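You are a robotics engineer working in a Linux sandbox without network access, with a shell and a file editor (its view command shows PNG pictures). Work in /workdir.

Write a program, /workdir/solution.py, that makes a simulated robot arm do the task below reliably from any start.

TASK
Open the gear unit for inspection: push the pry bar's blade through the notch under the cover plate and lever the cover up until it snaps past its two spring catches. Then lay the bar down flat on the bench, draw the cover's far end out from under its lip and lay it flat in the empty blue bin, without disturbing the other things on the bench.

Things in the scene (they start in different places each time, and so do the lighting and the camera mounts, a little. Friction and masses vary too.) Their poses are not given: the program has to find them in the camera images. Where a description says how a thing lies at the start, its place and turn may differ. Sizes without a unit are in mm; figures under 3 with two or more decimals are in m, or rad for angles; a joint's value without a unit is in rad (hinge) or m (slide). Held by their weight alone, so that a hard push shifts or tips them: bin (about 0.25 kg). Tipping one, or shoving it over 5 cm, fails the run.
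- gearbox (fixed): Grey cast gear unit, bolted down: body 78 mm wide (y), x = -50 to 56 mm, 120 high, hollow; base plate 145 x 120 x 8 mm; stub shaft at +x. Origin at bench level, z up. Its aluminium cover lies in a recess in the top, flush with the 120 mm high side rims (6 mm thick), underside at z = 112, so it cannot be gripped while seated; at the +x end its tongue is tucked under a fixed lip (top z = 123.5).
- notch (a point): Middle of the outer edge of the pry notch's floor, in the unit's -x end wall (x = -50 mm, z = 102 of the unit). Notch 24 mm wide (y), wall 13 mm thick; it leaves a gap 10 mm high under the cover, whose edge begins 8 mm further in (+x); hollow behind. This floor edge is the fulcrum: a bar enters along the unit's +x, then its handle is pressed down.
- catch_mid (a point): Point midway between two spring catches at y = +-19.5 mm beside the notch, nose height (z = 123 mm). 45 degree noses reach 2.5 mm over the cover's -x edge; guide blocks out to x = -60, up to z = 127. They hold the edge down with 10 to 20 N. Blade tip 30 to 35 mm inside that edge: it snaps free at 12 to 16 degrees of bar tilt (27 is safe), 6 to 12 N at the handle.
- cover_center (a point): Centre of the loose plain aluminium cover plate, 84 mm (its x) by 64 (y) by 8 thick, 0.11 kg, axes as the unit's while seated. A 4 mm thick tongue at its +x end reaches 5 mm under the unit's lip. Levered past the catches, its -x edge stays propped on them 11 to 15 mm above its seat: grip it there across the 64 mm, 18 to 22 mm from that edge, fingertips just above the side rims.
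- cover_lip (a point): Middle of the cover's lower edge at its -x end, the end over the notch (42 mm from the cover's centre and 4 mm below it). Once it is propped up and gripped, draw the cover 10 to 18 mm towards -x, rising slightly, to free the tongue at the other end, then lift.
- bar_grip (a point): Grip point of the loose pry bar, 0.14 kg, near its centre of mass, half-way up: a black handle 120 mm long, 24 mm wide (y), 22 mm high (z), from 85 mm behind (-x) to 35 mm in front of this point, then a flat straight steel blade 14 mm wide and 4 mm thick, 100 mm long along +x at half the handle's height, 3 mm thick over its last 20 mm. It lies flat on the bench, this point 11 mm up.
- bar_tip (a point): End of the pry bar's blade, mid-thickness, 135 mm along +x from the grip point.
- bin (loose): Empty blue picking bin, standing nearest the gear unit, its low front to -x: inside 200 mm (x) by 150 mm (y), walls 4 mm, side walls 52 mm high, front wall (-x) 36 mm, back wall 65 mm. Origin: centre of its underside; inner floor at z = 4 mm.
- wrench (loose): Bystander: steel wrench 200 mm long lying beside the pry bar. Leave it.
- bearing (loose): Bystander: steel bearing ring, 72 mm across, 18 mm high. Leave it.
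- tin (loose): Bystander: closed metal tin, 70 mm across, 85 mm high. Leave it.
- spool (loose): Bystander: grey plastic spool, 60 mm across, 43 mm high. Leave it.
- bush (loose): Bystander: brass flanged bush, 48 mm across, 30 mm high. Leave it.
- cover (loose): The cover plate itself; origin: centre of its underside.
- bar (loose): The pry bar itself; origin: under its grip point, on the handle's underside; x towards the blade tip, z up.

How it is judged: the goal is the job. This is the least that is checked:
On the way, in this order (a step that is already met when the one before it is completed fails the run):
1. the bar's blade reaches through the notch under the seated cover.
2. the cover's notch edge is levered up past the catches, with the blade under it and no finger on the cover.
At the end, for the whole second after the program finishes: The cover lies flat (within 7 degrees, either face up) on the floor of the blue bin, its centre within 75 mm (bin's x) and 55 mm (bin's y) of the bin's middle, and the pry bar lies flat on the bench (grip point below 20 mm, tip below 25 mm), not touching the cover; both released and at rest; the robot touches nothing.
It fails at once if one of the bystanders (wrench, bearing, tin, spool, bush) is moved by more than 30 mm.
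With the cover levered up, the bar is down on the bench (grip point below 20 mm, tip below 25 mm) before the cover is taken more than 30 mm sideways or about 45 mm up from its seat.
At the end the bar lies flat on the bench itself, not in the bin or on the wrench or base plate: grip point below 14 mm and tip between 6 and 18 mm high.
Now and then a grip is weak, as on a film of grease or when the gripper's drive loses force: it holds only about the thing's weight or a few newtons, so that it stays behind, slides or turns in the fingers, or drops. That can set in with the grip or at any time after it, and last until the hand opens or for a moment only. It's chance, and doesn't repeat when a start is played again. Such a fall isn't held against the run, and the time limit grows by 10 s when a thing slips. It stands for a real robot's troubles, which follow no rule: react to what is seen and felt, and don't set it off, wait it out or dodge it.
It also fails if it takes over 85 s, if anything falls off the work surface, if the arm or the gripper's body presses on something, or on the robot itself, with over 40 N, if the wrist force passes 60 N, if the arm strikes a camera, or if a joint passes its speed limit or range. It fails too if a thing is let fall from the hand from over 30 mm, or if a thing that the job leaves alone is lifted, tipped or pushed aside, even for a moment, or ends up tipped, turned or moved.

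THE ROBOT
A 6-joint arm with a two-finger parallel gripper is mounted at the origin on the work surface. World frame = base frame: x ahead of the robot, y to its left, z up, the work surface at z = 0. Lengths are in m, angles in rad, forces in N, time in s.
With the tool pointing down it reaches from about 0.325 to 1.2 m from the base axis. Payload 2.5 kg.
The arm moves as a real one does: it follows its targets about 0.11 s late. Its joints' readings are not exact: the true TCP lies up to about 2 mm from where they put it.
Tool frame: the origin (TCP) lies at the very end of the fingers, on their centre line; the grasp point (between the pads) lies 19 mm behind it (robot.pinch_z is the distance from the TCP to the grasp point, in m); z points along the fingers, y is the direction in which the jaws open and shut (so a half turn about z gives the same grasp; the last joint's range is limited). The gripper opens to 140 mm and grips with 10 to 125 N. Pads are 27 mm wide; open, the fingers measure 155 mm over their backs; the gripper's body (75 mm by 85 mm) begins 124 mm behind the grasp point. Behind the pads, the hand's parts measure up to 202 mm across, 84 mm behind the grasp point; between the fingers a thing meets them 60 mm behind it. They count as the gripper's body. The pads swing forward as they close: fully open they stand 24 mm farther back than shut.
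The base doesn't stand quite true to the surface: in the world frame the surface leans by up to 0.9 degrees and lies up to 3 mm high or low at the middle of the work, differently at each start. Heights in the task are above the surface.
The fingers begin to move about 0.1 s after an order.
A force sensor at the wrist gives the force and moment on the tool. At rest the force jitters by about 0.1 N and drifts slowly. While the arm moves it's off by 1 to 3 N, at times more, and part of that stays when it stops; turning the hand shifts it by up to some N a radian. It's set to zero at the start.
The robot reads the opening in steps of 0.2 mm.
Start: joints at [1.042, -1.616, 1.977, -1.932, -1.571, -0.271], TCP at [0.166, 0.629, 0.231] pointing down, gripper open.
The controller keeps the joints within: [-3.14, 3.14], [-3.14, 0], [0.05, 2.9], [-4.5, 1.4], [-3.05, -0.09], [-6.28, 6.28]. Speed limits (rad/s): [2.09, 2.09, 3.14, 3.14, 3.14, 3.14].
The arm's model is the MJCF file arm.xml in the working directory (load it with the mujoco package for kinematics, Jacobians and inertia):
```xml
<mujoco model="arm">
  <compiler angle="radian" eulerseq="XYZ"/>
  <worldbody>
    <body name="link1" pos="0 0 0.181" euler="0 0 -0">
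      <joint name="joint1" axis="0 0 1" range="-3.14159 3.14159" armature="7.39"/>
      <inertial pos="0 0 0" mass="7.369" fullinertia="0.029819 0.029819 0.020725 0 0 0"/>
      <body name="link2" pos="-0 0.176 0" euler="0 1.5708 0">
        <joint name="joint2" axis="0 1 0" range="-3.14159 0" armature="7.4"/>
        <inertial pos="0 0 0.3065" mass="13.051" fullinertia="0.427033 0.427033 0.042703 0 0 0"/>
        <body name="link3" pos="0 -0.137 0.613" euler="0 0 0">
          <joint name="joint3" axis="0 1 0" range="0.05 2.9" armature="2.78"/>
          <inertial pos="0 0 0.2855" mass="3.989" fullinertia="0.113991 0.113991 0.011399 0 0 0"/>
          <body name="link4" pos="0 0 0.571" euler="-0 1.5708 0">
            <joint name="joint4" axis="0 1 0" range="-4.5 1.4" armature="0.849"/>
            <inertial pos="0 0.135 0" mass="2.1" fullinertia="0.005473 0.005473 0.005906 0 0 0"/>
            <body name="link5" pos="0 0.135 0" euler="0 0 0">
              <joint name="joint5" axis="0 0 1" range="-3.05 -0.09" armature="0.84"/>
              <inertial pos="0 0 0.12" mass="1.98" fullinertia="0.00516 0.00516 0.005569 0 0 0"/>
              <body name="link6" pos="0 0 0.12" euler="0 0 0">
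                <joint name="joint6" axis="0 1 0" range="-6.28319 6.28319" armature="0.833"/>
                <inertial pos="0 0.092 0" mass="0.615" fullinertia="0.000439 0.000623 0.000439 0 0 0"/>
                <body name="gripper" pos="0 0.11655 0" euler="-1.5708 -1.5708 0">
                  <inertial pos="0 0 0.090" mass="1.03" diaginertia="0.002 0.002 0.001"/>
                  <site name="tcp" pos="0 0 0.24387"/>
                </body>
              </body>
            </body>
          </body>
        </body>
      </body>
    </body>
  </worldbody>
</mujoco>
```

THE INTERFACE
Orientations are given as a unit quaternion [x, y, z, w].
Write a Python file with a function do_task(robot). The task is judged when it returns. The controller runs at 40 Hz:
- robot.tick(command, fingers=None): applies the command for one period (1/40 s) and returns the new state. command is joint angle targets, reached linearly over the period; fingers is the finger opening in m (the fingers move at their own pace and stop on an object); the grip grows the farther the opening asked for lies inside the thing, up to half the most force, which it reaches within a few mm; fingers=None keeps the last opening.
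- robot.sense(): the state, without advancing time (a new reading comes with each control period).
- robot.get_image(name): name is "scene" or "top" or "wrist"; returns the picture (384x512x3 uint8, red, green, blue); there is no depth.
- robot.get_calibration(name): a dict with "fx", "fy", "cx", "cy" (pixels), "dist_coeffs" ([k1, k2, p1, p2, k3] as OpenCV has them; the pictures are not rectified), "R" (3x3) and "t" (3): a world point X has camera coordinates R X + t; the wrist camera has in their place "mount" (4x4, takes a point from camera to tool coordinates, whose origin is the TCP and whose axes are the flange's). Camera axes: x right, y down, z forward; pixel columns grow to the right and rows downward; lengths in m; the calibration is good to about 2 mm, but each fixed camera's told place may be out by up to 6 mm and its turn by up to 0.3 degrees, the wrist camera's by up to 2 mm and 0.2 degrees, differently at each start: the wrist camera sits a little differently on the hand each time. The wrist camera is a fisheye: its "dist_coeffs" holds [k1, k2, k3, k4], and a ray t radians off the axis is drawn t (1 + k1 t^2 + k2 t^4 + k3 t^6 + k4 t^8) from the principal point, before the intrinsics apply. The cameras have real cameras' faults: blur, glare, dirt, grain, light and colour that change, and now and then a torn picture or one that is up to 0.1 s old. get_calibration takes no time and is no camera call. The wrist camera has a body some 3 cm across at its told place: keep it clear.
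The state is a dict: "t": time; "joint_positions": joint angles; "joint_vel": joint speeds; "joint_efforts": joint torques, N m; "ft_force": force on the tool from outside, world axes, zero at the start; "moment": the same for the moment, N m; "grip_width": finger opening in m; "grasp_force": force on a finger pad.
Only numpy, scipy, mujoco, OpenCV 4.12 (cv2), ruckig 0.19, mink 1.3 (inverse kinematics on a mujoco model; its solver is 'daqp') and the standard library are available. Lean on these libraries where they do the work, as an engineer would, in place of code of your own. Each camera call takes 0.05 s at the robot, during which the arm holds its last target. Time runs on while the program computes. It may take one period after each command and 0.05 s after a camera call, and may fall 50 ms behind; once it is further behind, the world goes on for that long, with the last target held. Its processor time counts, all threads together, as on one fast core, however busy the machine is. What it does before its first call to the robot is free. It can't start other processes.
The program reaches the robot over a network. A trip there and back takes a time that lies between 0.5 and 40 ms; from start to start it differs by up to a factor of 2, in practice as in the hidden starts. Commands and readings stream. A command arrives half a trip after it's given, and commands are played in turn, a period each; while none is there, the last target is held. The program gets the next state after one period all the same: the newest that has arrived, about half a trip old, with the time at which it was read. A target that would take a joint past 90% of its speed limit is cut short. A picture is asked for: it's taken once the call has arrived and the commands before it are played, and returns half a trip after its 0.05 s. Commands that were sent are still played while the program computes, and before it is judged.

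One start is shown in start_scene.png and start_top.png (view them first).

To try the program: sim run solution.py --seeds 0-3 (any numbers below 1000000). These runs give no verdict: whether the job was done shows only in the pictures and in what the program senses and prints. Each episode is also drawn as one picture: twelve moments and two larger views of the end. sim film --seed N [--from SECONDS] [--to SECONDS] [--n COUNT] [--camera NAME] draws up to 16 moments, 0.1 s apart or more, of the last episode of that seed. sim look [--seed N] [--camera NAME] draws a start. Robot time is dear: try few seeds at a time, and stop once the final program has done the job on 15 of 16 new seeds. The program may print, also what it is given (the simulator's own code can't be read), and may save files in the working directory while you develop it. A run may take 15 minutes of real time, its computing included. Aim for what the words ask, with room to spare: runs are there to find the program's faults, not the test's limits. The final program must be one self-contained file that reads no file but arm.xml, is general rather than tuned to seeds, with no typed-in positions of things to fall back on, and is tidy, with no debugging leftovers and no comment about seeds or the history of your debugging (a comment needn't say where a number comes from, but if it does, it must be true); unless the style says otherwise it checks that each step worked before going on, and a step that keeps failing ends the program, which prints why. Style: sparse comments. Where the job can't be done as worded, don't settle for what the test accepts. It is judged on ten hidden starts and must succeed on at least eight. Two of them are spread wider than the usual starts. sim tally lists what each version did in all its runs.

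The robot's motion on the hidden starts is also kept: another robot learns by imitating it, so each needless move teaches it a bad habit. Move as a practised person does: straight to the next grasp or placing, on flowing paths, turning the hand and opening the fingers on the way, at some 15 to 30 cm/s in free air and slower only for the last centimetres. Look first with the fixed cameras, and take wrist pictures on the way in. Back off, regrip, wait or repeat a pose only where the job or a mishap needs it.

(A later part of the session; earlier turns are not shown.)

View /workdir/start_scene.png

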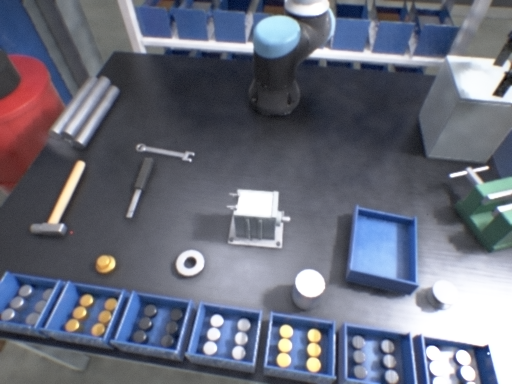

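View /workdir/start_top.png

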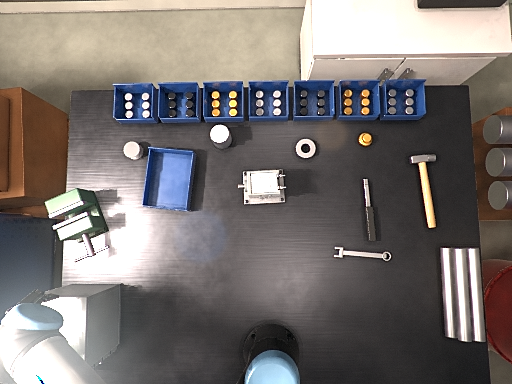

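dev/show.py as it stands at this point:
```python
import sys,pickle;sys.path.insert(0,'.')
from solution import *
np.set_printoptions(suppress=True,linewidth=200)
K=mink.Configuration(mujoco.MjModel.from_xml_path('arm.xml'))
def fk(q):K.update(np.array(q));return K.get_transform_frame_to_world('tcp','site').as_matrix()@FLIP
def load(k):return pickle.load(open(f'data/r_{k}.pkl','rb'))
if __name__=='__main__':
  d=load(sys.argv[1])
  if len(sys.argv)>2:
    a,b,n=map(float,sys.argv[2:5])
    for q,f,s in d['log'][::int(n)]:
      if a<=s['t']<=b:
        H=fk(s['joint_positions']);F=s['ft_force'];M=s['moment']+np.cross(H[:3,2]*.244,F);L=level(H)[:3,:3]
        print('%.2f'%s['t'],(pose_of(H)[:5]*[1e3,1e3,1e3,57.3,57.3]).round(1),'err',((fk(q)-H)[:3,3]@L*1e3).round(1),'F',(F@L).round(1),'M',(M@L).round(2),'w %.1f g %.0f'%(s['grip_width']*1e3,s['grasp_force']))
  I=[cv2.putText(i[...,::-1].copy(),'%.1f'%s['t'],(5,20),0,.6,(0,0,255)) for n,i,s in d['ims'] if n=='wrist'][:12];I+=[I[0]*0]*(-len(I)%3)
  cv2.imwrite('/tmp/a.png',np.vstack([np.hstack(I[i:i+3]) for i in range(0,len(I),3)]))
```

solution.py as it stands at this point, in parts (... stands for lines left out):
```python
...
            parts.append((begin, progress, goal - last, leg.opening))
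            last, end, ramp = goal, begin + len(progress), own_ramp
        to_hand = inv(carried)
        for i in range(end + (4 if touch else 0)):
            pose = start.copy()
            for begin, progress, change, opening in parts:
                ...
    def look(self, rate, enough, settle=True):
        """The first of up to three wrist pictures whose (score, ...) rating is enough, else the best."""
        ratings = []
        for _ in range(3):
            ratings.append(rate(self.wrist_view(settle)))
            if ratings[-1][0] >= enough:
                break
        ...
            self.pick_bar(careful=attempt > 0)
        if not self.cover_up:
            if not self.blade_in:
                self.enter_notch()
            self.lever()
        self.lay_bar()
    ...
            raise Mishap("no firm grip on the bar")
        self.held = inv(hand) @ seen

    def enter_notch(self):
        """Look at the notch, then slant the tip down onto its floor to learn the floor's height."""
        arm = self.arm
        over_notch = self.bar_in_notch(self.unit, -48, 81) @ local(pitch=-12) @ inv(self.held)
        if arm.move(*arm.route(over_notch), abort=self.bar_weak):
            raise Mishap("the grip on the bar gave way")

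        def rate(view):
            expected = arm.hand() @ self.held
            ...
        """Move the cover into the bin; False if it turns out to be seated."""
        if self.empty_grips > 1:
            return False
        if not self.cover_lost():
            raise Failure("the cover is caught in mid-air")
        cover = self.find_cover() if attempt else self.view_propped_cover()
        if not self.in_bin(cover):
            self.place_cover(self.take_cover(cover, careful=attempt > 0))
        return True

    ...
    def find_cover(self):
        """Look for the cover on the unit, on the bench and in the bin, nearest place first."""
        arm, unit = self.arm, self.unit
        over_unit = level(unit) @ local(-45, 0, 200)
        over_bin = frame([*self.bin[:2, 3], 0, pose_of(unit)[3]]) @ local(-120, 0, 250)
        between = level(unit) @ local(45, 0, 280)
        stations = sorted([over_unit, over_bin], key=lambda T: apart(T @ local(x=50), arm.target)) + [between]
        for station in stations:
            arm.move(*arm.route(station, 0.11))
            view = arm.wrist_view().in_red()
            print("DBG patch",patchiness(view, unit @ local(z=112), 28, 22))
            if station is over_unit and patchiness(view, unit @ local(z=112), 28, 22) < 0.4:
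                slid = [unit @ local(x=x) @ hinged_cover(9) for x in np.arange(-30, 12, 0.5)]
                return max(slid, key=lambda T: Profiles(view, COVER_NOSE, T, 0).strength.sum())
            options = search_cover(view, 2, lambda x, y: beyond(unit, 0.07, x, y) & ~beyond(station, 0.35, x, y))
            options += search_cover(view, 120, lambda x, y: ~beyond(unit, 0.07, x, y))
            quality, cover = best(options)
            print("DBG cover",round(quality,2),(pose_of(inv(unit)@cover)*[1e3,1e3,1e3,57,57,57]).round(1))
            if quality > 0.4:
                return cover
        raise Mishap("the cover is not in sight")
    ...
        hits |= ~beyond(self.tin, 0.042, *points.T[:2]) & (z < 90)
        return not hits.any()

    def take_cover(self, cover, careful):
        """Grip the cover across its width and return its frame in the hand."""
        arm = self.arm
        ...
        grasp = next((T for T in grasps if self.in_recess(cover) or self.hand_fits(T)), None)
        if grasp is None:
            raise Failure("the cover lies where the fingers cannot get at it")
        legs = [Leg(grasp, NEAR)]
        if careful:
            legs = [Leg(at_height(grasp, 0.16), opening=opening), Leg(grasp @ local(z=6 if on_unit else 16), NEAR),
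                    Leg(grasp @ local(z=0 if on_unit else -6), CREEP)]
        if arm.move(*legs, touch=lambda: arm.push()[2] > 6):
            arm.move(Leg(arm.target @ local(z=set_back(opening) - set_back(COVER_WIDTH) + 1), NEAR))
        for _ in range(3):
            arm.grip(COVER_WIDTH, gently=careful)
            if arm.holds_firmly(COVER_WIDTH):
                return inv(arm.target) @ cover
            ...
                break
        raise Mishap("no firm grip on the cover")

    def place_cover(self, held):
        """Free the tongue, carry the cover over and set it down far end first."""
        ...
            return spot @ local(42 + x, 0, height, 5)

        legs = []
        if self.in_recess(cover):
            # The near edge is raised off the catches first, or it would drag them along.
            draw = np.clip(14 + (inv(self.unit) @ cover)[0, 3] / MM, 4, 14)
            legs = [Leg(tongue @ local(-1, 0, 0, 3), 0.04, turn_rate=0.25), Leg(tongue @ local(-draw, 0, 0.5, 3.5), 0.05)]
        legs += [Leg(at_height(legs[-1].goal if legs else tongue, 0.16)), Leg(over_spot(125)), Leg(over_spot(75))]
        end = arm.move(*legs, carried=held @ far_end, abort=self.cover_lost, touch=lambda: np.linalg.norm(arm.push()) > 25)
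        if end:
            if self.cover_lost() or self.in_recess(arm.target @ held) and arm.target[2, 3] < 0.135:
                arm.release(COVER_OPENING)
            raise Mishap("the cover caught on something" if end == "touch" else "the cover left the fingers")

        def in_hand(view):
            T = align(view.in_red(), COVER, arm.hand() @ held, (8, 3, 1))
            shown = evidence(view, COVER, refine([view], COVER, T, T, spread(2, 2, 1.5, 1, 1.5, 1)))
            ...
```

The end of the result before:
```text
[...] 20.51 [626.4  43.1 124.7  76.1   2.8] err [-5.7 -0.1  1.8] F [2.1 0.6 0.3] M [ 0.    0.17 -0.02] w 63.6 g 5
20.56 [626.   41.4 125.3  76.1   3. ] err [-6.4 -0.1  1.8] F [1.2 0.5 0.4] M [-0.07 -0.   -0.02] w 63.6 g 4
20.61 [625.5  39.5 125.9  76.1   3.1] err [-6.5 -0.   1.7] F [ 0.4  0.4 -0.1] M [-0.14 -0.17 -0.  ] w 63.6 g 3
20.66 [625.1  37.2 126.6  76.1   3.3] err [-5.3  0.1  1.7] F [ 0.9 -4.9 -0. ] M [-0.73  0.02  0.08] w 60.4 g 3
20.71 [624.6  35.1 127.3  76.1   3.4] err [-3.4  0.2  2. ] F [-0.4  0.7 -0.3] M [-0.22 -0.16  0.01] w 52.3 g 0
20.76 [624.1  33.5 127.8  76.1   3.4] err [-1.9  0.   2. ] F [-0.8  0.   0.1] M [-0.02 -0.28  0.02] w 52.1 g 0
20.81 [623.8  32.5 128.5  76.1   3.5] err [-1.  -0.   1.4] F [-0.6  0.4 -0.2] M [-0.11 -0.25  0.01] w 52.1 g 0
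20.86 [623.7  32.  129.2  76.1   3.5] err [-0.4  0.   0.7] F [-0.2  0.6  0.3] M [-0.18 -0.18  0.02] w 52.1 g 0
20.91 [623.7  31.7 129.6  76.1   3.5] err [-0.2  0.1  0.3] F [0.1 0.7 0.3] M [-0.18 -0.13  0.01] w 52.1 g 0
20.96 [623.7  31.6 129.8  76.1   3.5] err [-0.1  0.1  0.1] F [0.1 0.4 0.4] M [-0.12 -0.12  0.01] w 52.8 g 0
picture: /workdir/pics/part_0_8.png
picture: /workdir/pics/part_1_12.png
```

View /workdir/pics/part_0_8.png

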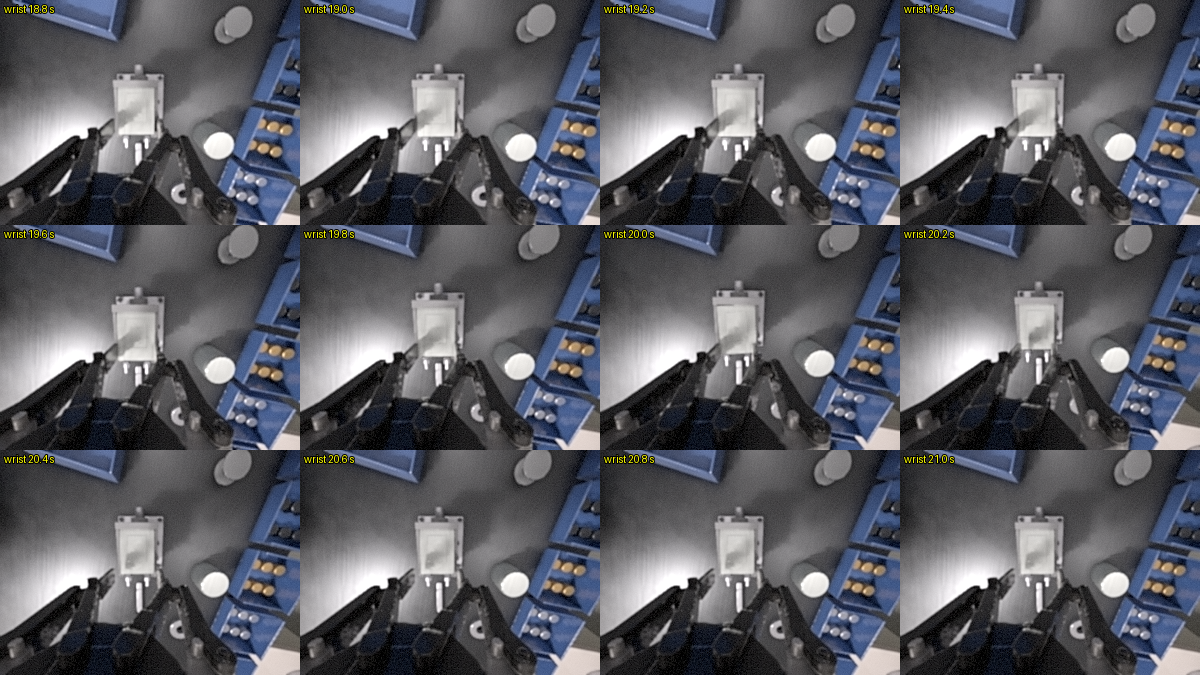

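```bash
cd /workdir; python - <<'E'
s=open('solution.py').read()
def rep(a,b):
    global s
    assert s.count(a)==1,a
    s=s.replace(a,b)
rep('''        if not self.cover_lost():
            raise Failure("the cover is caught in mid-air")
''','')
rep('''        if arm.move(*arm.route(over_notch), abort=self.bar_weak):
            raise Mishap("the grip on the bar gave way")
''','''        grasp_height = arm.target[2, 3]
        end = arm.move(*arm.route(over_notch), abort=self.bar_weak,
                       touch=lambda: self.bar_weak() and arm.hand()[2, 3] < grasp_height + 0.01)
        if end == "touch":
            self.held = None
        if end:
            raise Mishap("the grip on the bar gave way")
''')
rep("for i in range(end + (4 if touch else 0)):","for i in range(end + (4 if legs[-1].speed <= FEEL else 0)):")
a=s.index("        over_unit = level(unit)");b=s.index("            options = search_cover(view, 2")
s=s[:a]+'''        over_unit = level(unit) @ local(-45, 0, 200)
        over_bin = frame([*self.bin[:2, 3], 0, pose_of(unit)[3]]) @ local(-120, 0, 250)
        between = level(unit) @ local(45, 0, 280)
        stations = sorted([over_unit, over_bin], key=lambda T: apart(T @ local(x=50), arm.target)) + [between]
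        if apart(arm.target, unit @ local(x=-25)) < 0.02:
            stations.insert(0, arm.target)
        for station in stations:
            if station is not arm.target:
                arm.move(*arm.route(station, 0.1))
            view = arm.wrist_view().in_red()
            print("DBG patch",patchiness(view, unit @ local(z=112), 28, 20))
            if apart(station, unit) < 0.048 and patchiness(view, unit @ local(z=112), 28, 20) < 0.5:
                slid = [unit @ local(x=x) @ hinged_cover(9) for x in np.arange(-24, 3, 0.5)]
                print("DBG slid",np.round([Profiles(view, COVER_NOSE, T, 0).strength.sum() for T in slid],1))
                return max(slid, key=lambda T: Profiles(view, COVER_NOSE, T, 0).strength.sum())
'''+s[b:]
a=s.index("        legs = [Leg(grasp, NEAR)]\n");b=s.index("        for _ in range(3):\n            arm.grip(COVER")
s=s[:a]+'''        if self.in_recess(cover):
            legs = [Leg(grasp @ local(z=25), opening=opening)] if arm.opening > opening else []
            legs.append(Leg(grasp, NEAR))
        else:
            legs = [Leg(at_height(grasp, 0.16), opening=opening), Leg(grasp @ local(z=6 if on_unit else 16), NEAR),
                    Leg(grasp @ local(z=0 if on_unit else -6), CREEP)]
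        if arm.move(*legs, touch=lambda: arm.push()[2] > 6):
            arm.move(Leg(arm.target @ local(z=set_back(opening) - set_back(COVER_WIDTH) + 1), NEAR))
'''+s[b:]
rep("gently=careful","gently=not self.in_recess(cover)")
rep("def take_cover(self, cover, careful)","def take_cover(self, cover)");rep("self.take_cover(cover, careful=attempt > 0)","self.take_cover(cover)")
a=s.index("        legs += [Leg(at_height(legs[-1].goal");b=s.index("        def in_hand")
s=s[:a]+'''        freed = legs[-1].goal if legs else tongue
        legs += [Leg(at_height(freed, 0.16)), Leg(over_spot(125)), Leg(over_spot(75))]

        def lifted():
            return (arm.hand() @ held @ far_end)[2, 3] - tongue[2, 3]

        def giving_way():
            return not arm.holds_firmly(COVER_WIDTH) and apart(arm.hand() @ held, cover) < 0.03

        end = arm.move(*legs, carried=held @ far_end, abort=lambda: giving_way() or self.cover_lost(),
                       touch=lambda: giving_way() and lifted() < 0.008 or np.linalg.norm(arm.push()) > 25)
        if end:
            if not self.cover_lost() and apart(arm.target @ held, cover) > 0.12:
                raise Failure("the cover struck something on its way")
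            if not self.cover_lost() and lifted() > 0.012:
                arm.move(Leg(at_height(freed, arm.target[2, 3] - 0.01)), Leg(freed @ local(z=5), 0.05),
                         carried=held @ far_end, touch=lambda: arm.push()[2] > 6, abort=self.cover_lost)
            arm.release(COVER_OPENING)
            raise Mishap("the cover slipped or stuck")

'''+s[b:]
open('solution.py','w').write(s)
E
cat > dev/faults.json <<'E'
{"430d":["enter_notch",1.2,"drop",0.5],"c5a9":["lever",1.0,"grease",99,0.3],"a945":["place_cover",1.05,"drop",0.5],"952d":["place_cover",1.75,"drop",0.5],"4141":["lay_bar",0.3,"drop",0.5],"27c2":["enter_notch",0.9,"weak",99,0.3]}
E
sim run dev/rec.py --seeds 8-15
```

```text
seed 8: ran (25.64 s, 0.23 s of it while the program computed)
  peaks (forces smoothed over 0.04 s; joint_speed as a share of its limit): {'wrist_N': 11.34, 'joint_speed': 0.52}
  printed:
    key 5aa7
    DBG pick 0.79 [ 1.6  4.4 -0.4 -1.4  0.   0. ]
    DBG look 0.67 0.67
    DBG touch touch [-43.8  -0.1 104.8] -0.6 3.5
    DBG lever None 0.56 24
    DBG lay touch -1.3 0.03
    DBG inhand 0.7840697
    DBG place touch -0.3
    DBG lying 0.83 [ 1.6 -0.5  5.6 -0.2 -0.2  0.4]
    done: the cover lies in the bin and the bar on the bench
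seed 9: ran (28.51 s, 0.42 s of it while the program computed)
  peaks (forces smoothed over 0.04 s; joint_speed as a share of its limit): {'wrist_N': 11.07, 'joint_speed': 0.39}
  printed:
    key 430d
    DBG pick 0.74 [-1.7  5.5  0.6 -0.1  0.   0. ]
    7.2 s, prying: the grip on the bar gave way
    DBG pick 0.63 [-0.1 -1.8  0.7  0.2  0.   0. ]
    INJECT ['enter_notch', 1.2, 'drop', 0.5] 8.25
    8.4 s, prying: the grip on the bar gave way
    DBG pick 0.67 [-0.1 -1.7 -0.3  0.2  0.   0. ]
    DBG look 0.49 0.49
    DBG touch touch [-43.1  -0.1 104.1] -1.0 3.6
    DBG lever None 0.49 24
    DBG lay touch 4.0 0.058
    DBG inhand 0.44601187
    DBG place touch -2.1
    DBG lying 0.82 [ 1.2 -1.7  3.8 -0.1  0.3  0.1]
    done: the cover lies in the bin and the bar on the bench
seed 10: ran (25.78 s, 0.28 s of it while the program computed)
  peaks (forces smoothed over 0.04 s; joint_speed as a share of its limit): {'wrist_N': 13.46, 'joint_speed': 0.45}
  printed:
    key c5a9
    DBG pick 0.74 [ 4.8  3.5 -1.5 -1.7  0.   0. ]
    DBG look 0.7 0.7
    DBG touch touch [-42.7  -0.1 103.8] -0.7 2.9
    INJECT ['lever', 1.0, 'grease', 99, 0.3] 11.61
    DBG lever None 0.69 24
    DBG lay touch -8.2 0.022
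    DBG inhand 0.83777493
    DBG place touch 3.7
    DBG lying 0.82 [ 1.4  0.9  8.4 -0.3 -0.7  1.1]
    done: the cover lies in the bin and the bar on the bench
seed 11: ran (22.27 s, 0.45 s of it while the program computed)
  peaks (forces smoothed over 0.04 s; joint_speed as a share of its limit): {'wrist_N': 12.01, 'joint_speed': 0.37}
  printed:
    key a945
    DBG pick 0.72 [ 1.2 -8.4  1.5 -0.3  0.   0. ]
    DBG look 0.61 0.61
    DBG touch touch [-42.5  -0.  103.6] -0.9 2.7
    DBG lever None 0.55 24
    DBG lay touch 1.0 0.03
    INJECT ['place_cover', 1.05, 'drop', 0.5] 19.64
    20.7 s, moving the cover: the cover slipped or stuck
    DBG patch 0.6442740631103518
    DBG cover 0.83 [ 27.3   5.4 125.4   9.5  -3.3   1.2]
    stopped: the cover lies where the fingers cannot get at it
seed 12: ran (28.51 s, 0.44 s of it while the program computed)
  peaks (forces smoothed over 0.04 s; joint_speed as a share of its limit): {'wrist_N': 8.54, 'joint_speed': 0.51}
  printed:
    key 00d8
    DBG pick 0.78 [0.  5.7 2.4 0.4 0.  0. ]
    7.3 s, prying: the grip on the bar gave way
    DBG pick 0.72 [-0.1 -0.3  1.6  0.   0.   0. ]
    DBG look 0.62 0.62
    DBG touch touch [-41.7  -0.1 102.7] -0.6 2.7
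    DBG lever None 0.59 24
    DBG lay touch -1.8 0.078
    DBG inhand 0.85399
    DBG place touch -4.3
    DBG lying 0.88 [ 2.  -0.5  1.5 -0.2 -0.8  0.4]
    done: the cover lies in the bin and the bar on the bench
seed 13: ran (24.74 s, 0.52 s of it while the program computed)
  peaks (forces smoothed over 0.04 s; joint_speed as a share of its limit): {'wrist_N': 13.48, 'joint_speed': 0.62}
  printed:
    key 952d
    DBG pick 0.72 [ 2.4  4.  -1.5  0.3  0.   0. ]
    DBG look 0.5 0.5
    DBG touch touch [-42.2  -0.1 103.2] -0.7 3.6
    DBG lever None 0.69 24
    DBG lay touch 0.5 0.032
    INJECT ['place_cover', 1.75, 'drop', 0.5] 20.61
    21.6 s, moving the cover: the cover slipped or stuck
    DBG patch 0.4979744720458985
    DBG cover 0.68 [214.7 -20.3  11.4   1.4  -1.8  -0.2]
    done: the cover lies in the bin and the bar on the bench
seed 14: ran (32.36 s, 0.64 s of it while the program computed)
  peaks (forces smoothed over 0.04 s; joint_speed as a share of its limit): {'wrist_N': 11.95, 'joint_speed': 0.41}
  printed:
    key 4141
    DBG pick 0.72 [-0.2  5.1  1.7  0.4  0.   0. ]
    DBG look 0.69 0.69
    DBG touch touch [-44.6   0.4 105.7] -0.6 2.6
    DBG lever None 0.75 22
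    INJECT ['lay_bar', 0.3, 'drop', 0.5] 14.22
    DBG lay abort 59.0 0.058
    15.1 s, prying: the bar fell from the fingers
    DBG find 0.74 0.74 True [674. -54.  37.  83. -25.  10.]
    DBG pick 0.82 [-8.7  1.9  7.4 -0.8  1.5 -0.8]
    DBG lay touch 6.2 0.058
    DBG inhand 0.74317306
    DBG place touch -4.1
    DBG lying 0.78 [ 1.4 -1.1  1.   0.  -0.2  0. ]
    done: the cover lies in the bin and the bar on the bench
seed 15: ran (33.98 s, 0.56 s of it while the program computed)
  peaks (forces smoothed over 0.04 s; joint_speed as a share of its limit): {'wrist_N': 10.79, 'joint_speed': 0.54}
  printed:
    key 27c2
    DBG pick 0.8 [ 4.3  4.6 -2.6  0.7  0.   0. ]
    INJECT ['enter_notch', 0.9, 'weak', 99, 0.3] 8.12
    8.4 s, prying: the grip on the bar gave way
    DBG lay touch -8.9 0.02
    DBG pick 0.57 [-0.9  0.4 -3.  -0.2  0.   0. ]
    DBG look 0.67 0.67
    DBG touch touch [-44.8  -0.1 105.9] -0.3 2.8
    DBG lever None 0.71 24
    DBG lay touch -3.1 0.02
    DBG inhand 0.814356
    DBG place touch 0.9
    DBG lying 0.88 [ 1.7  1.3  5.3 -0.3 -0.6  0.7]
    done: the cover lies in the bin and the bar on the bench
seed 8 drawn, picture: /workdir/pics/film_53_8.png
seed 9 drawn, picture: /workdir/pics/film_53_9.png
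seed 10 drawn, picture: /workdir/pics/film_53_10.png
seed 11 drawn, picture: /workdir/pics/film_53_11.png
seed 12 drawn, picture: /workdir/pics/film_53_12.png
seed 13 drawn, picture: /workdir/pics/film_53_13.png
seed 14 drawn, picture: /workdir/pics/film_53_14.png
seed 15 drawn, picture: /workdir/pics/film_53_15.png
8 run
```

View /workdir/pics/film_53_11.png

View /workdir/pics/film_53_13.png

View /workdir/pics/film_53_14.png

```bash
cd /workdir; python dev/show.py c5a9 11.4 16.5 4; python dev/show.py 00d8 6.2 9 2
```

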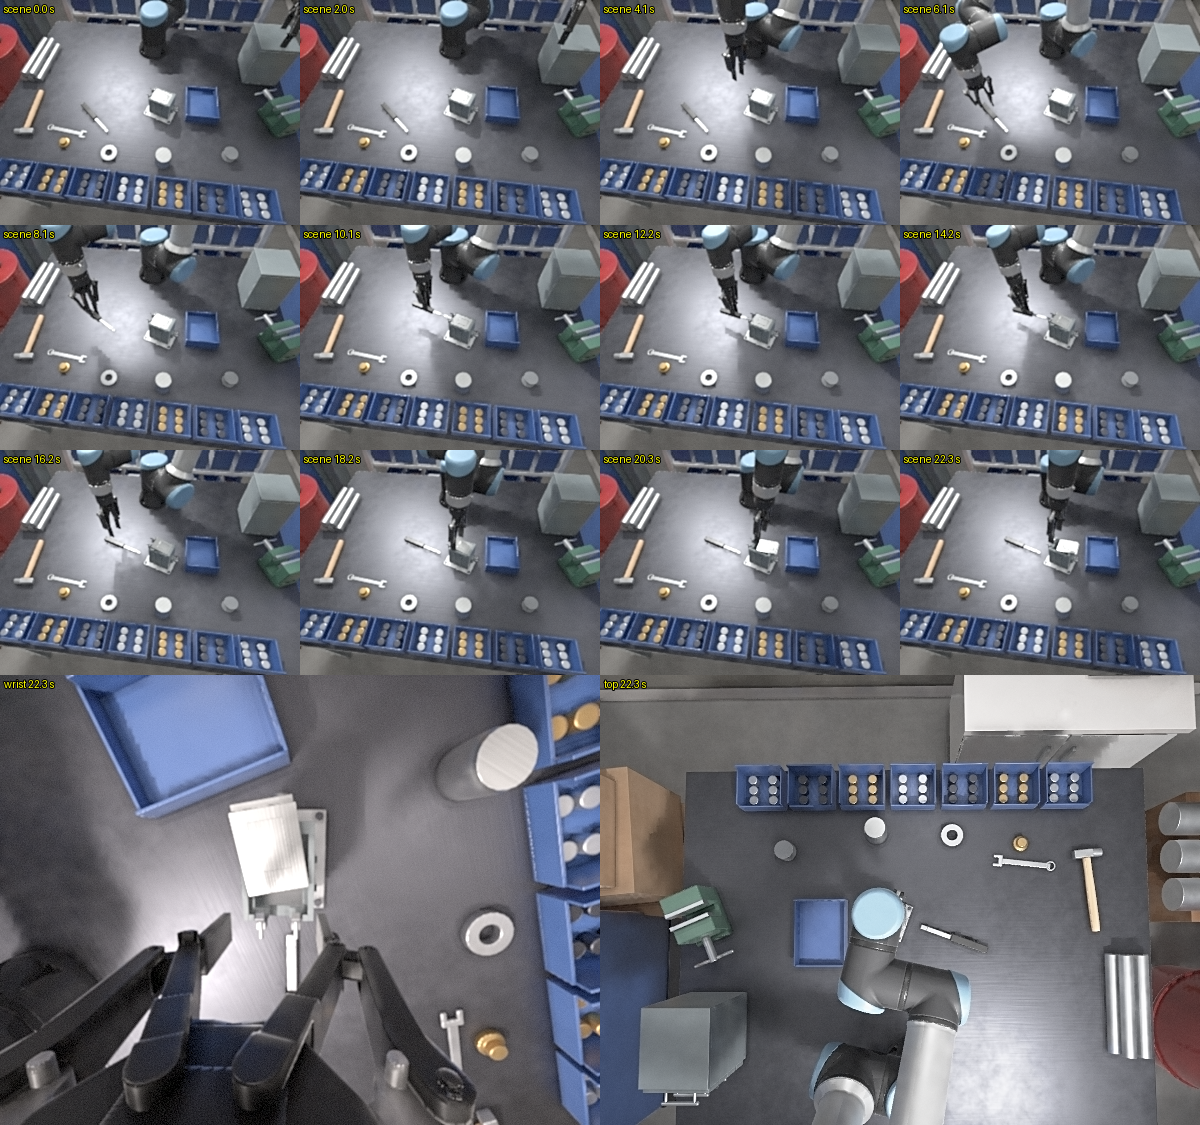

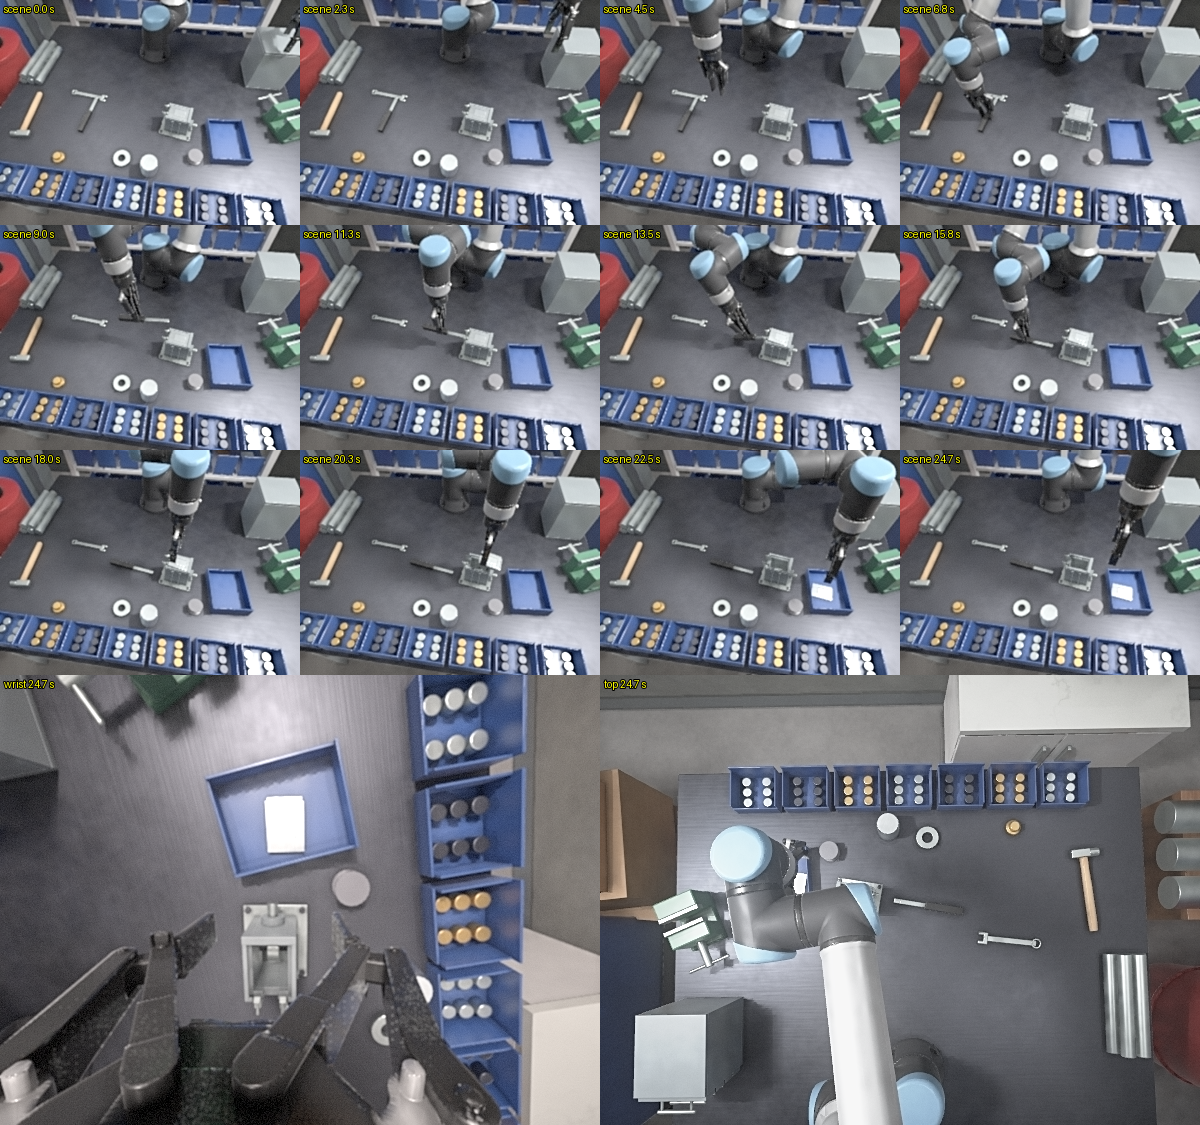

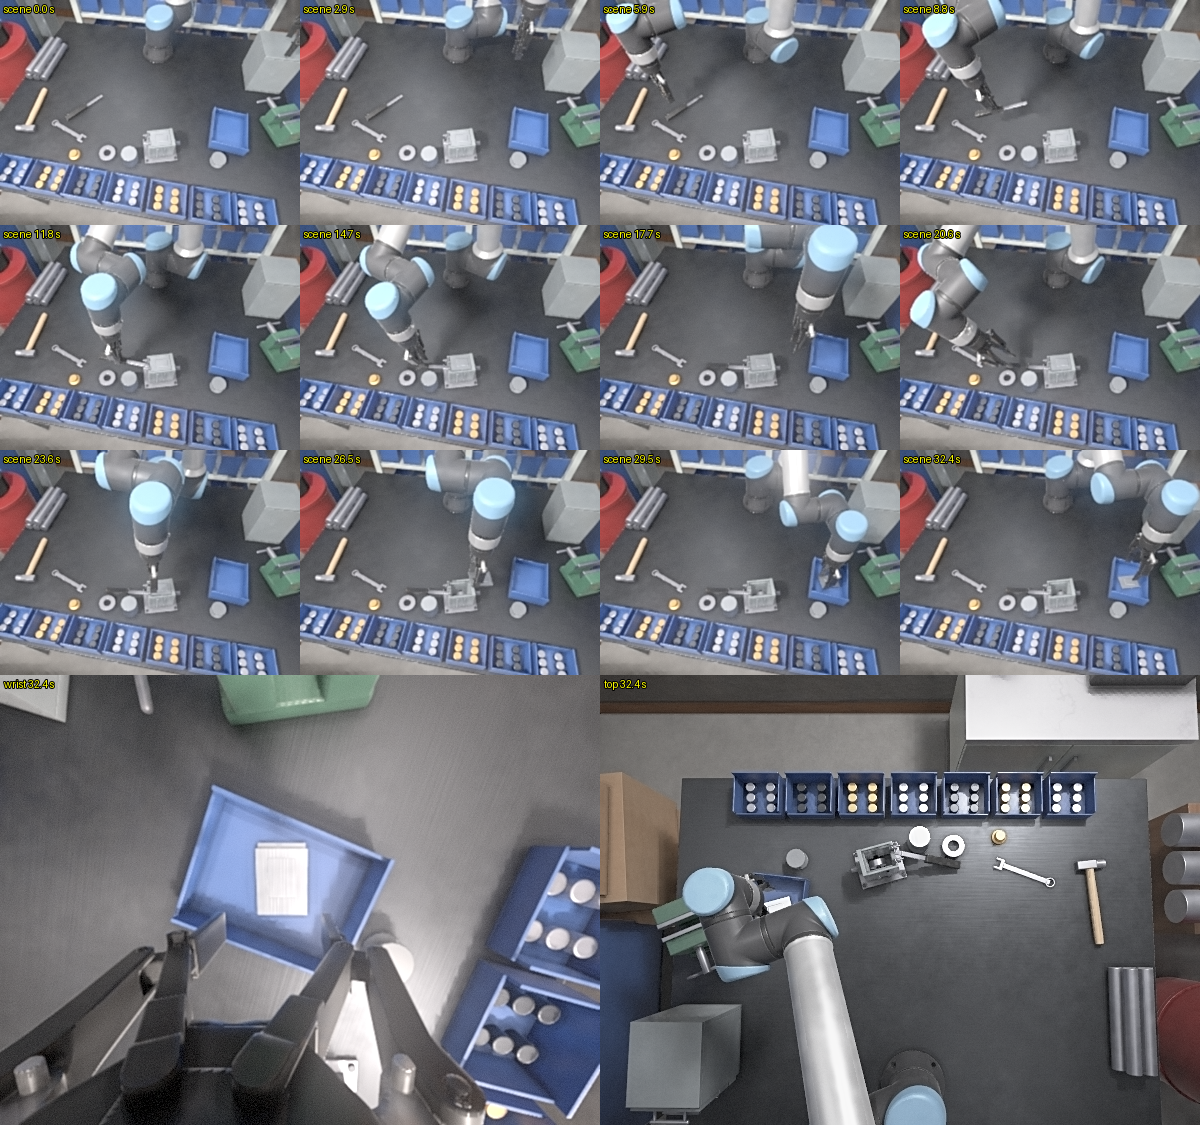

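```text
11.48 [629.7  39.9 100.1  74.5  -0. ] err [ 7.1 -0.1 -0.5] F [-0.3 -0.2 -1.4] M [-0.   -0.13 -0.02] w 20.8 g 62
11.58 [631.1  45.1  99.7  74.5  -0.2] err [ 2.3 -0.  -3. ] F [ 0.8 -0.4 -0.7] M [ 0.05 -0.01 -0.  ] w 20.8 g 62
11.68 [631.7  47.1  97.6  74.5  -1.3] err [ 0.6  0.  -5.1] F [ 0.1  0.7 -1.5] M [-0.19 -0.07 -0.01] w 20.8 g 62
11.78 [631.7  47.7  93.8  74.4  -3.2] err [ 0.4 -0.  -4.8] F [ 0.9  0.2 -0.9] M [-0.09  0.36  0.01] w 23.6 g 9
11.88 [631.7  48.   90.   74.4  -5.1] err [ 0.5 -0.1 -3.5] F [-0.2  0.3 -1.6] M [-0.12  0.21  0.  ] w 23.8 g 5
11.98 [631.7  48.3  87.2  74.4  -6.7] err [ 0.8 -0.1 -3.8] F [ 0.5 -0.6 -1.4] M [0.11 0.4  0.04] w 23.8 g 5
12.08 [631.9  48.9  84.3  74.3  -8.5] err [ 1.  -0.  -4.4] F [ 1.  -0.2 -1.1] M [0.01 0.61 0.03] w 23.8 g 5
12.18 [632.   49.7  80.9  74.3 -10.6] err [ 1.2 -0.1 -4.4] F [-0.4 -0.6 -1.9] M [0.11 0.42 0.01] w 23.8 g 5
12.28 [632.2  50.5  77.4  74.3 -12.8] err [ 1.4 -0.1 -4.4] F [-0.7 -0.6 -2. ] M [0.11 0.36 0.04] w 23.8 g 5
12.38 [632.4  51.5  74.1  74.2 -14.9] err [ 1.5 -0.1 -4.4] F [-0.2  0.5  1.8] M [-0.03  0.77  0.06] w 23.8 g 5
12.48 [633.   52.5  71.   74.2 -17.1] err [ 1.8  0.3 -4.6] F [-2.3  2.4  6.6] M [-0.03  0.74  0.16] w 23.8 g 6
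12.58 [633.1  53.8  67.5  74.2 -19.3] err [ 1.9  0.1 -4.3] F [-1.1 -0.1  0.4] M [-0.17  0.75 -0.08] w 23.8 g 5
12.68 [633.4  55.1  64.3  74.1 -21.4] err [ 1.5  0.1 -3.1] F [-1.4 -1.3 -0.4] M [0.09 0.7  0.02] w 23.8 g 5
12.78 [633.6  56.1  61.8  74.1 -23. ] err [ 0.8  0.  -1.3] F [-0.7 -1.   0.5] M [0.04 1.   0.01] w 23.8 g 5
12.88 [633.7  56.6  60.7  74.1 -23.8] err [ 0.3 -0.  -0.2] F [-1.1 -0.4  0.4] M [-0.06  0.94 -0.04] w 23.8 g 5
13.07 [633.8  56.8  60.5  74.1 -24. ] err [-0.1 -0.   0.4] F [-1.   0.  -0.5] M [-0.06  1.05  0.01] w 23.8 g 5
13.17 [633.7  56.7  60.7  74.1 -23.8] err [-1.7 -0.2  3.6] F [-0.6  0.  -1.1] M [-0.11  0.89 -0.02] w 23.8 g 5
13.27 [633.1  55.4  62.8  74.1 -22.2] err [-3.2 -0.5  7.7] F [-0.5 -0.6 -2.3] M [0.09 0.76 0.05] w 23.8 g 5
13.37 [632.6  53.   68.   74.1 -19. ] err [-3.2 -0.5  9.2] F [-0.2  0.9 -1.2] M [-0.24  0.84 -0.05] w 23.8 g 5
13.47 [632.1  50.6  74.4  74.2 -15.1] err [-3.5 -0.4  7.6] F [-1.1 -1.  -0.6] M [0.16 0.42 0.06] w 23.8 g 5
13.57 [631.7  48.   80.1  74.3 -11.9] err [-8.3 -0.1  1.9] F [ 1.3 -0.4 -0.6] M [0.06 0.58 0.01] w 23.8 g 5
13.67 [630.3  42.3  82.   74.3 -10.4] err [-16.1   0.   -2.4] F [ 2.2  0.3 -0.9] M [-0.11  0.71 -0.02] w 23.8 g 5
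13.77 [627.2  31.2  80.4  74.3 -10.1] err [-20.3  -0.1  -3.6] F [ 0.5  0.1 -2.1] M [-0.06  0.4   0.01] w 23.8 g 5
13.87 [623.1  16.8  77.7  74.3 -10. ] err [-21.1  -0.2  -3.7] F [-0.3  0.1 -1.8] M [-0.05  0.33  0.01] w 23.8 g 5
13.97 [619.    1.7  74.9  74.3 -10. ] err [-19.5  -0.1  -3.7] F [-0.6  1.3 -1.8] M [-0.37  0.3  -0.04] w 23.8 g 5
14.07 [615.1 -12.3  72.   74.3 -10. ] err [-13.9   0.2  -5.6] F [-2.   0.3 -1.4] M [-0.11  0.1  -0.02] w 23.8 g 5
14.17 [612.3 -22.5  67.9  74.3  -9.7] err [ -8.6   1.  -11.3] F [-2.2 -0.2 -1.1] M [-0.01  0.05  0.01] w 23.8 g 5
14.27 [610.  -28.8  59.8  74.3  -8.8] err [ -7.5   1.6 -16.7] F [ 0.2  0.2 -1. ] M [-0.08  0.49 -0.02] w 23.8 g 5
14.37 [607.4 -34.   47.4  74.3  -7.4] err [ -7.3   1.6 -17.9] F [ 0.1  1.5 -1. ] M [-0.41  0.35 -0.07] w 23.8 g 5
14.47 [604.7 -38.9  34.1  74.3  -5.9] err [ -5.6   1.1 -13.7] F [-1.1 -0.5 -2.7] M [ 0.12 -0.02  0.03] w 23.8 g 5
14.57 [602.6 -42.6  23.6  74.3  -4.7] err [-2.7  0.3 -6.4] F [ 0.4  0.3 -2.3] M [-0.07  0.31 -0.  ] w 23.8 g 5
14.67 [601.5 -44.3  18.3  74.3  -4.1] err [-0.8 -0.3 -2.3] F [ 0.4  0.3 -2.2] M [-0.04  0.28 -0.  ] w 23.8 g 5
14.77 [601.4 -44.9  16.4  74.3  -3.9] err [-0.2 -0.2 -2. ] F [ 0.5  0.6 -1.8] M [-0.15  0.28 -0.  ] w 23.8 g 5
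14.87 [601.5 -45.1  14.8  74.3  -3.9] err [-0.1 -0.1 -2. ] F [ 0.  -0.1 -1.5] M [0.05 0.17 0.  ] w 23.8 g 5
14.97 [601.5 -45.1  13.3  74.3  -3.9] err [-0.  -0.1 -2. ] F [ 0.2  0.2 -1.5] M [-0.06  0.21 -0.  ] w 23.8 g 5
15.07 [601.5 -45.1  11.7  74.3  -3.8] err [-0.  -0.1 -2. ] F [-0.1  0.1 -1.4] M [-0.    0.15 -0.  ] w 23.8 g 5
15.17 [601.5 -45.1  10.1  74.3  -3.8] err [-0.  -0.1 -2.1] F [-0.1 -0.3 -1.5] M [0.09 0.11 0.01] w 23.8 g 5
15.27 [601.5 -45.1   8.5  74.3  -3.8] err [-0.  -0.1 -2.1] F [ 0.2  0.4 -1.8] M [-0.1   0.21 -0.01] w 23.8 g 5
15.37 [601.5 -45.1   6.9  74.3  -3.8] err [-0.  -0.1 -2.1] F [-0.2 -0.1 -1.2] M [0.03 0.13 0.  ] w 23.8 g 5
15.47 [601.5 -45.1   5.3  74.3  -3.8] err [-0.  -0.1 -2.1] F [ 0.2  0.3 -0.3] M [-0.05  0.2   0.  ] w 23.8 g 5
15.57 [601.5 -45.1   3.7  74.3  -3.8] err [-0.  -0.  -1.7] F [-0.1 -0.2 -0.5] M [ 0.05  0.13 -0.01] w 23.8 g 5
15.67 [601.9 -45.3   2.8  74.3  -3.8] err [0.  0.3 0.2] F [ 0.   4.  15.1] M [ 0.55 -0.01  0.01] w 23.8 g 8
15.77 [601.8 -45.2   3.   74.3  -3.8] err [0.  0.3 0.1] F [-0.5 -0.5 -0.2] M [0.06 0.06 0.01] w 23.8 g 6
15.87 [601.6 -45.2   3.   74.3  -3.8] err [0.  0.  0.1] F [-0.3 -0.1 -0.2] M [ 0.06  0.07 -0.01] w 39.6 g 0
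15.97 [601.6 -45.1   3.1  74.3  -3.8] err [-0.  -0.   2.8] F [-0.5  0.1 -0.3] M [-0.    0.02  0.01] w 40.0 g 0
16.07 [601.4 -45.1   5.1  74.3  -3.9] err [-0.  -0.2 10.9] F [-0.7 -0.4 -0.7] M [ 0.09 -0.03  0.  ] w 40.0 g 0
16.17 [601.2 -45.   12.7  74.3  -3.9] err [-0.  -0.4 21.9] F [-0.8 -1.  -1.9] M [ 0.26 -0.07 -0.01] w 40.0 g 0
16.27 [601.2 -45.   28.3  74.3  -3.9] err [-0.  -0.4 31.9] F [-0.9 -0.3 -0.9] M [ 0.06 -0.08 -0.01] w 40.0 g 0
16.37 [601.4 -45.1  51.4  74.3  -3.9] err [ 0.  -0.1 36.6] F [-0.4  0.1 -0.1] M [-0.01  0.08 -0.01] w 40.0 g 0
16.47 [601.7 -45.2  78.4  74.3  -3.9] err [ 1.7  0.1 35.4] F [-0.3 -0.3 -0. ] M [0.07 0.09 0.02] w 40.0 g 0
6.24 [ 694.5 -148.4   58.3 -179.7   -0. ] err [  4.7   1.1 -17.5] F [ 1.  -0.7  0. ] M [0.18 0.2  0.01] w 40.0 g 0
6.29 [ 692.3 -148.8   50.8 -179.7   -0. ] err [  3.1   0.8 -13.2] F [ 1.7 -0.5 -0.5] M [ 0.12  0.37 -0.01] w 40.0 g 0
6.34 [ 690.7 -149.1   45.  -179.7   -0. ] err [  1.7   0.6 -10.9] F [ 0.  -0.1 -1. ] M [ 0.04 -0.08  0.  ] w 40.0 g 0
6.39 [ 689.8 -149.4   40.8 -179.7   -0. ] err [  0.8   0.3 -10.9] F [ 0.1  0.4 -0.3] M [-0.08 -0.03  0.  ] w 40.0 g 0
6.44 [ 689.3 -149.5   37.  -179.6   -0. ] err [  0.3   0.2 -12.1] F [ 0.4  0.9 -0.7] M [-0.23  0.04  0.01] w 40.0 g 0
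6.49 [ 689.2 -149.7   33.2 -179.6   -0. ] err [  0.2   0.  -13.2] F [-0.4  0.7  0.1] M [-0.18 -0.1   0.01] w 40.0 g 0
6.54 [ 689.1 -149.7   28.8 -179.6    0. ] err [  0.2  -0.  -13.7] F [0.7 0.  0. ] M [-0.    0.16  0.01] w 40.0 g 0
6.59 [ 689.1 -149.7   24.1 -179.6    0. ] err [  0.1  -0.  -12.9] F [ 0.3  0.3 -0.7] M [-0.09  0.06  0.01] w 40.0 g 0
6.64 [ 689.  -149.7   19.3 -179.6    0. ] err [  0.1  -0.  -10.4] F [-0.5  0.6  0.8] M [-0.16 -0.12  0.  ] w 40.0 g 0
6.69 [ 688.9 -149.7   14.9 -179.6   -0. ] err [-0.1  0.  -6.9] F [0.2 0.5 0.9] M [-0.11  0.06  0.  ] w 40.0 g 0
6.74 [ 688.8 -149.6   11.5 -179.6   -0. ] err [-0.2  0.1 -3.6] F [-0.5 -0.3  0.3] M [ 0.09 -0.14  0.01] w 40.0 g 0
6.79 [ 688.7 -149.6    9.4 -179.6   -0. ] err [-0.2  0.1 -1.5] F [-0.2 -0.5 -0.3] M [ 0.11 -0.05  0.01] w 40.0 g 0
6.84 [ 688.7 -149.6    8.4 -179.6   -0. ] err [-0.2  0.1 -0.5] F [-0.5  0.  -0.4] M [-0.   -0.14  0.02] w 40.0 g 0
6.89 [ 688.8 -149.6    8.  -179.6   -0. ] err [-0.2  0.1 -0.1] F [-0.3  0.  -0.1] M [-0.   -0.08  0.01] w 39.1 g 0
6.94 [ 688.9 -149.7    7.9 -179.6   -0. ] err [-0.1  0.   0. ] F [-0.4 -0.   0.3] M [ 0.01 -0.1   0.01] w 28.1 g 0
6.99 [ 689.3 -149.9    8.3 -179.6    0. ] err [ 0.3 -0.2 -0.4] F [-2.5  0.2  0.6] M [ 0.08 -0.27  0.02] w 20.8 g 63
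7.13 [ 689.3 -149.9    8.3 -179.6    0. ] err [ 0.3 -0.2 -0.3] F [-0.2 -0.3  4.9] M [ 0.08 -0.2   0.03] w 20.8 g 63
7.18 [ 689.3 -149.9    8.3 -179.6    0. ] err [ 0.3 -0.2  0. ] F [-0.3 -0.1  4.3] M [ 0.12 -0.12  0.03] w 20.8 g 63
7.23 [ 689.3 -149.9    8.3 -179.6    0. ] err [ 0.3 -0.2  1.4] F [-0.6  0.3 -0.2] M [ 0.01 -0.12  0.02] w 22.5 g 30
7.28 [ 689.  -149.7    8.2 -179.6    0. ] err [-0.3  0.2  0. ] F [-0.1 -0.1 -1.2] M [ 0.04 -0.02 -0.  ] w 23.1 g 18
7.33 [ 689.  -149.7    8.5 -179.6   -0. ] err [-0.3  0.2 -0.3] F [-0.   0.2 -0.2] M [-0.05  0.   -0.01] w 23.1 g 17
7.38 [ 689.1 -149.8    8.5 -179.6    0. ] err [-0.1  0.1 -0.2] F [-0.2  0.2 -0.4] M [-0.01 -0.04  0.  ] w 23.2 g 16
7.43 [ 689.2 -149.8    8.3 -179.6    0. ] err [-0.1  0.1 -0.1] F [-0.2  0.5  0.4] M [-0.13 -0.07 -0.  ] w 29.0 g 0
7.58 [ 689.3 -149.9    8.3 -179.6    0. ] err [-0. -0.  0.] F [-0.   0.4  0.3] M [-0.08 -0.02  0.01] w 40.0 g 0
7.62 [ 689.3 -149.9    8.3 -179.6    0. ] err [ 0.  -0.1  0.3] F [-0.2  0.3  0.5] M [-0.07 -0.06  0.03] w 40.0 g 0
7.67 [ 689.3 -149.8    8.3 -179.6    0. ] err [ 0.1 -0.3  0.8] F [-0.1  0.4  0.4] M [-0.09 -0.03  0.  ] w 40.0 g 0
7.72 [ 689.2 -149.8    8.4 -179.6    0. ] err [ 0.1 -0.3  1.1] F [0.1 0.3 0.3] M [-0.07  0.03  0.01] w 40.0 g 0
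7.78 [ 689.1 -149.6    8.7 -179.6    0. ] err [ 0.1 -0.2  0.8] F [-0.1  0.2  0.3] M [-0.06 -0.05  0.  ] w 40.0 g 0
7.83 [ 689.1 -149.5    9.1 -179.6    0. ] err [ 0.1 -0.1  0.4] F [-0.2  0.   0.5] M [ 0.01 -0.04  0.  ] w 40.0 g 0
7.88 [ 689.1 -149.5    9.4 -179.6    0. ] err [ 0.1 -0.1  0.1] F [-0.5  0.4  0.2] M [-0.1 -0.1  0. ] w 40.0 g 0
7.92 [ 689.1 -149.5    9.5 -179.6    0. ] err [ 0. -0.  0.] F [-0.1  0.4  0.4] M [-0.1  -0.04  0.01] w 40.0 g 0
7.97 [ 689.1 -149.4    9.5 -179.6    0. ] err [ 0. -0.  0.] F [-0.3  0.4  0.3] M [-0.11 -0.09  0.02] w 40.0 g 0
8.03 [ 689.1 -149.4    9.5 -179.6    0. ] err [ 0. -0. -0.] F [-0.2  0.5  0.2] M [-0.13 -0.05 -0.  ] w 39.1 g 0
8.07 [ 689.1 -149.4    9.5 -179.6    0. ] err [ 0. -0. -0.] F [-0.1  0.4  0.3] M [-0.11 -0.02  0.01] w 28.1 g 0
8.12 [ 689.4 -149.6   10.  -179.6    0. ] err [ 0.4 -0.2 -0.4] F [-2.   0.5  0.8] M [-0.04 -0.14  0.02] w 20.6 g 63
8.27 [ 689.4 -149.6    9.9 -179.6    0. ] err [ 0.4 -0.2 -0.4] F [-0.4  0.3  4.6] M [ 0.02 -0.16  0.01] w 20.6 g 64
8.32 [ 689.4 -149.6    9.9 -179.6    0. ] err [ 0.4 -0.2 -0. ] F [-0.4  0.4  4.6] M [-0.01 -0.14  0.02] w 20.6 g 64
8.37 [ 689.4 -149.6    9.9 -179.6    0. ] err [ 0.4 -0.2  1.3] F [-1.   0.7  3. ] M [ 0.01 -0.02  0.02] w 20.6 g 64
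8.42 [ 689.3 -149.5   10.  -179.6    0. ] err [ 0.2 -0.1  4.2] F [-0.5  0.3 -0.8] M [-0.04 -0.11  0.02] w 20.6 g 63
8.47 [ 688.9 -149.4   10.5 -179.6   -0. ] err [-0.1  0.   8.7] F [-0.4 -0.2 -2. ] M [ 0.03 -0.11  0.01] w 20.6 g 63
8.52 [ 688.8 -149.3   12.3 -179.6   -0. ] err [-0.3  0.1 14.1] F [-0.1  0.3 -2.8] M [-0.06 -0.03  0.02] w 20.6 g 63
8.57 [ 688.6 -149.2   15.7 -179.6   -0.1] err [-0.4  0.2 20. ] F [ 0.2  0.3 -3. ] M [-0.07  0.05 -0.  ] w 20.6 g 63
8.62 [ 688.6 -149.2   21.1 -179.6   -0.1] err [-0.5  0.2 26. ] F [ 0.8  0.3 -3.2] M [-0.06  0.21 -0.01] w 20.6 g 63
8.67 [ 688.6 -149.2   28.5 -179.6   -0.1] err [-0.5  0.2 31.3] F [ 0.9  0.9 -3. ] M [-0.2   0.27  0.  ] w 20.6 g 63
8.72 [ 688.6 -149.2   38.1 -179.6   -0.1] err [-0.5  0.2 35.4] F [ 0.2 -0.2 -3.3] M [ 0.06  0.04 -0.01] w 20.6 g 63
8.77 [ 688.7 -149.3   49.4 -179.6   -0.1] err [-0.4  0.1 37.9] F [-0.3 -1.4 -2.9] M [ 0.34 -0.09 -0.01] w 20.6 g 63
8.82 [ 688.8 -149.3   62.  -179.6   -0.1] err [-0.2  0.1 38.6] F [-0.3 -0.9 -0.9] M [ 0.22 -0.06 -0.  ] w 20.6 g 63
8.87 [ 689.  -149.4   75.4 -179.6   -0. ] err [ 0.2 -0.1 37.5] F [-0.9  0.1 -1.4] M [-0.02 -0.19 -0.01] w 20.6 g 63
8.92 [ 689.1 -149.5   88.9 -179.6   -0. ] err [ 1.  -0.4 34.8] F [ 0.7  1.4 -0.1] M [-0.32  0.17  0.01] w 20.6 g 63
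8.97 [ 689.1 -149.4  101.8 -179.8   -0. ] err [ 2.3 -0.9 30.6] F [ 0.   0.8 -0.4] M [-0.17  0.02 -0.01] w 20.6 g 63
```

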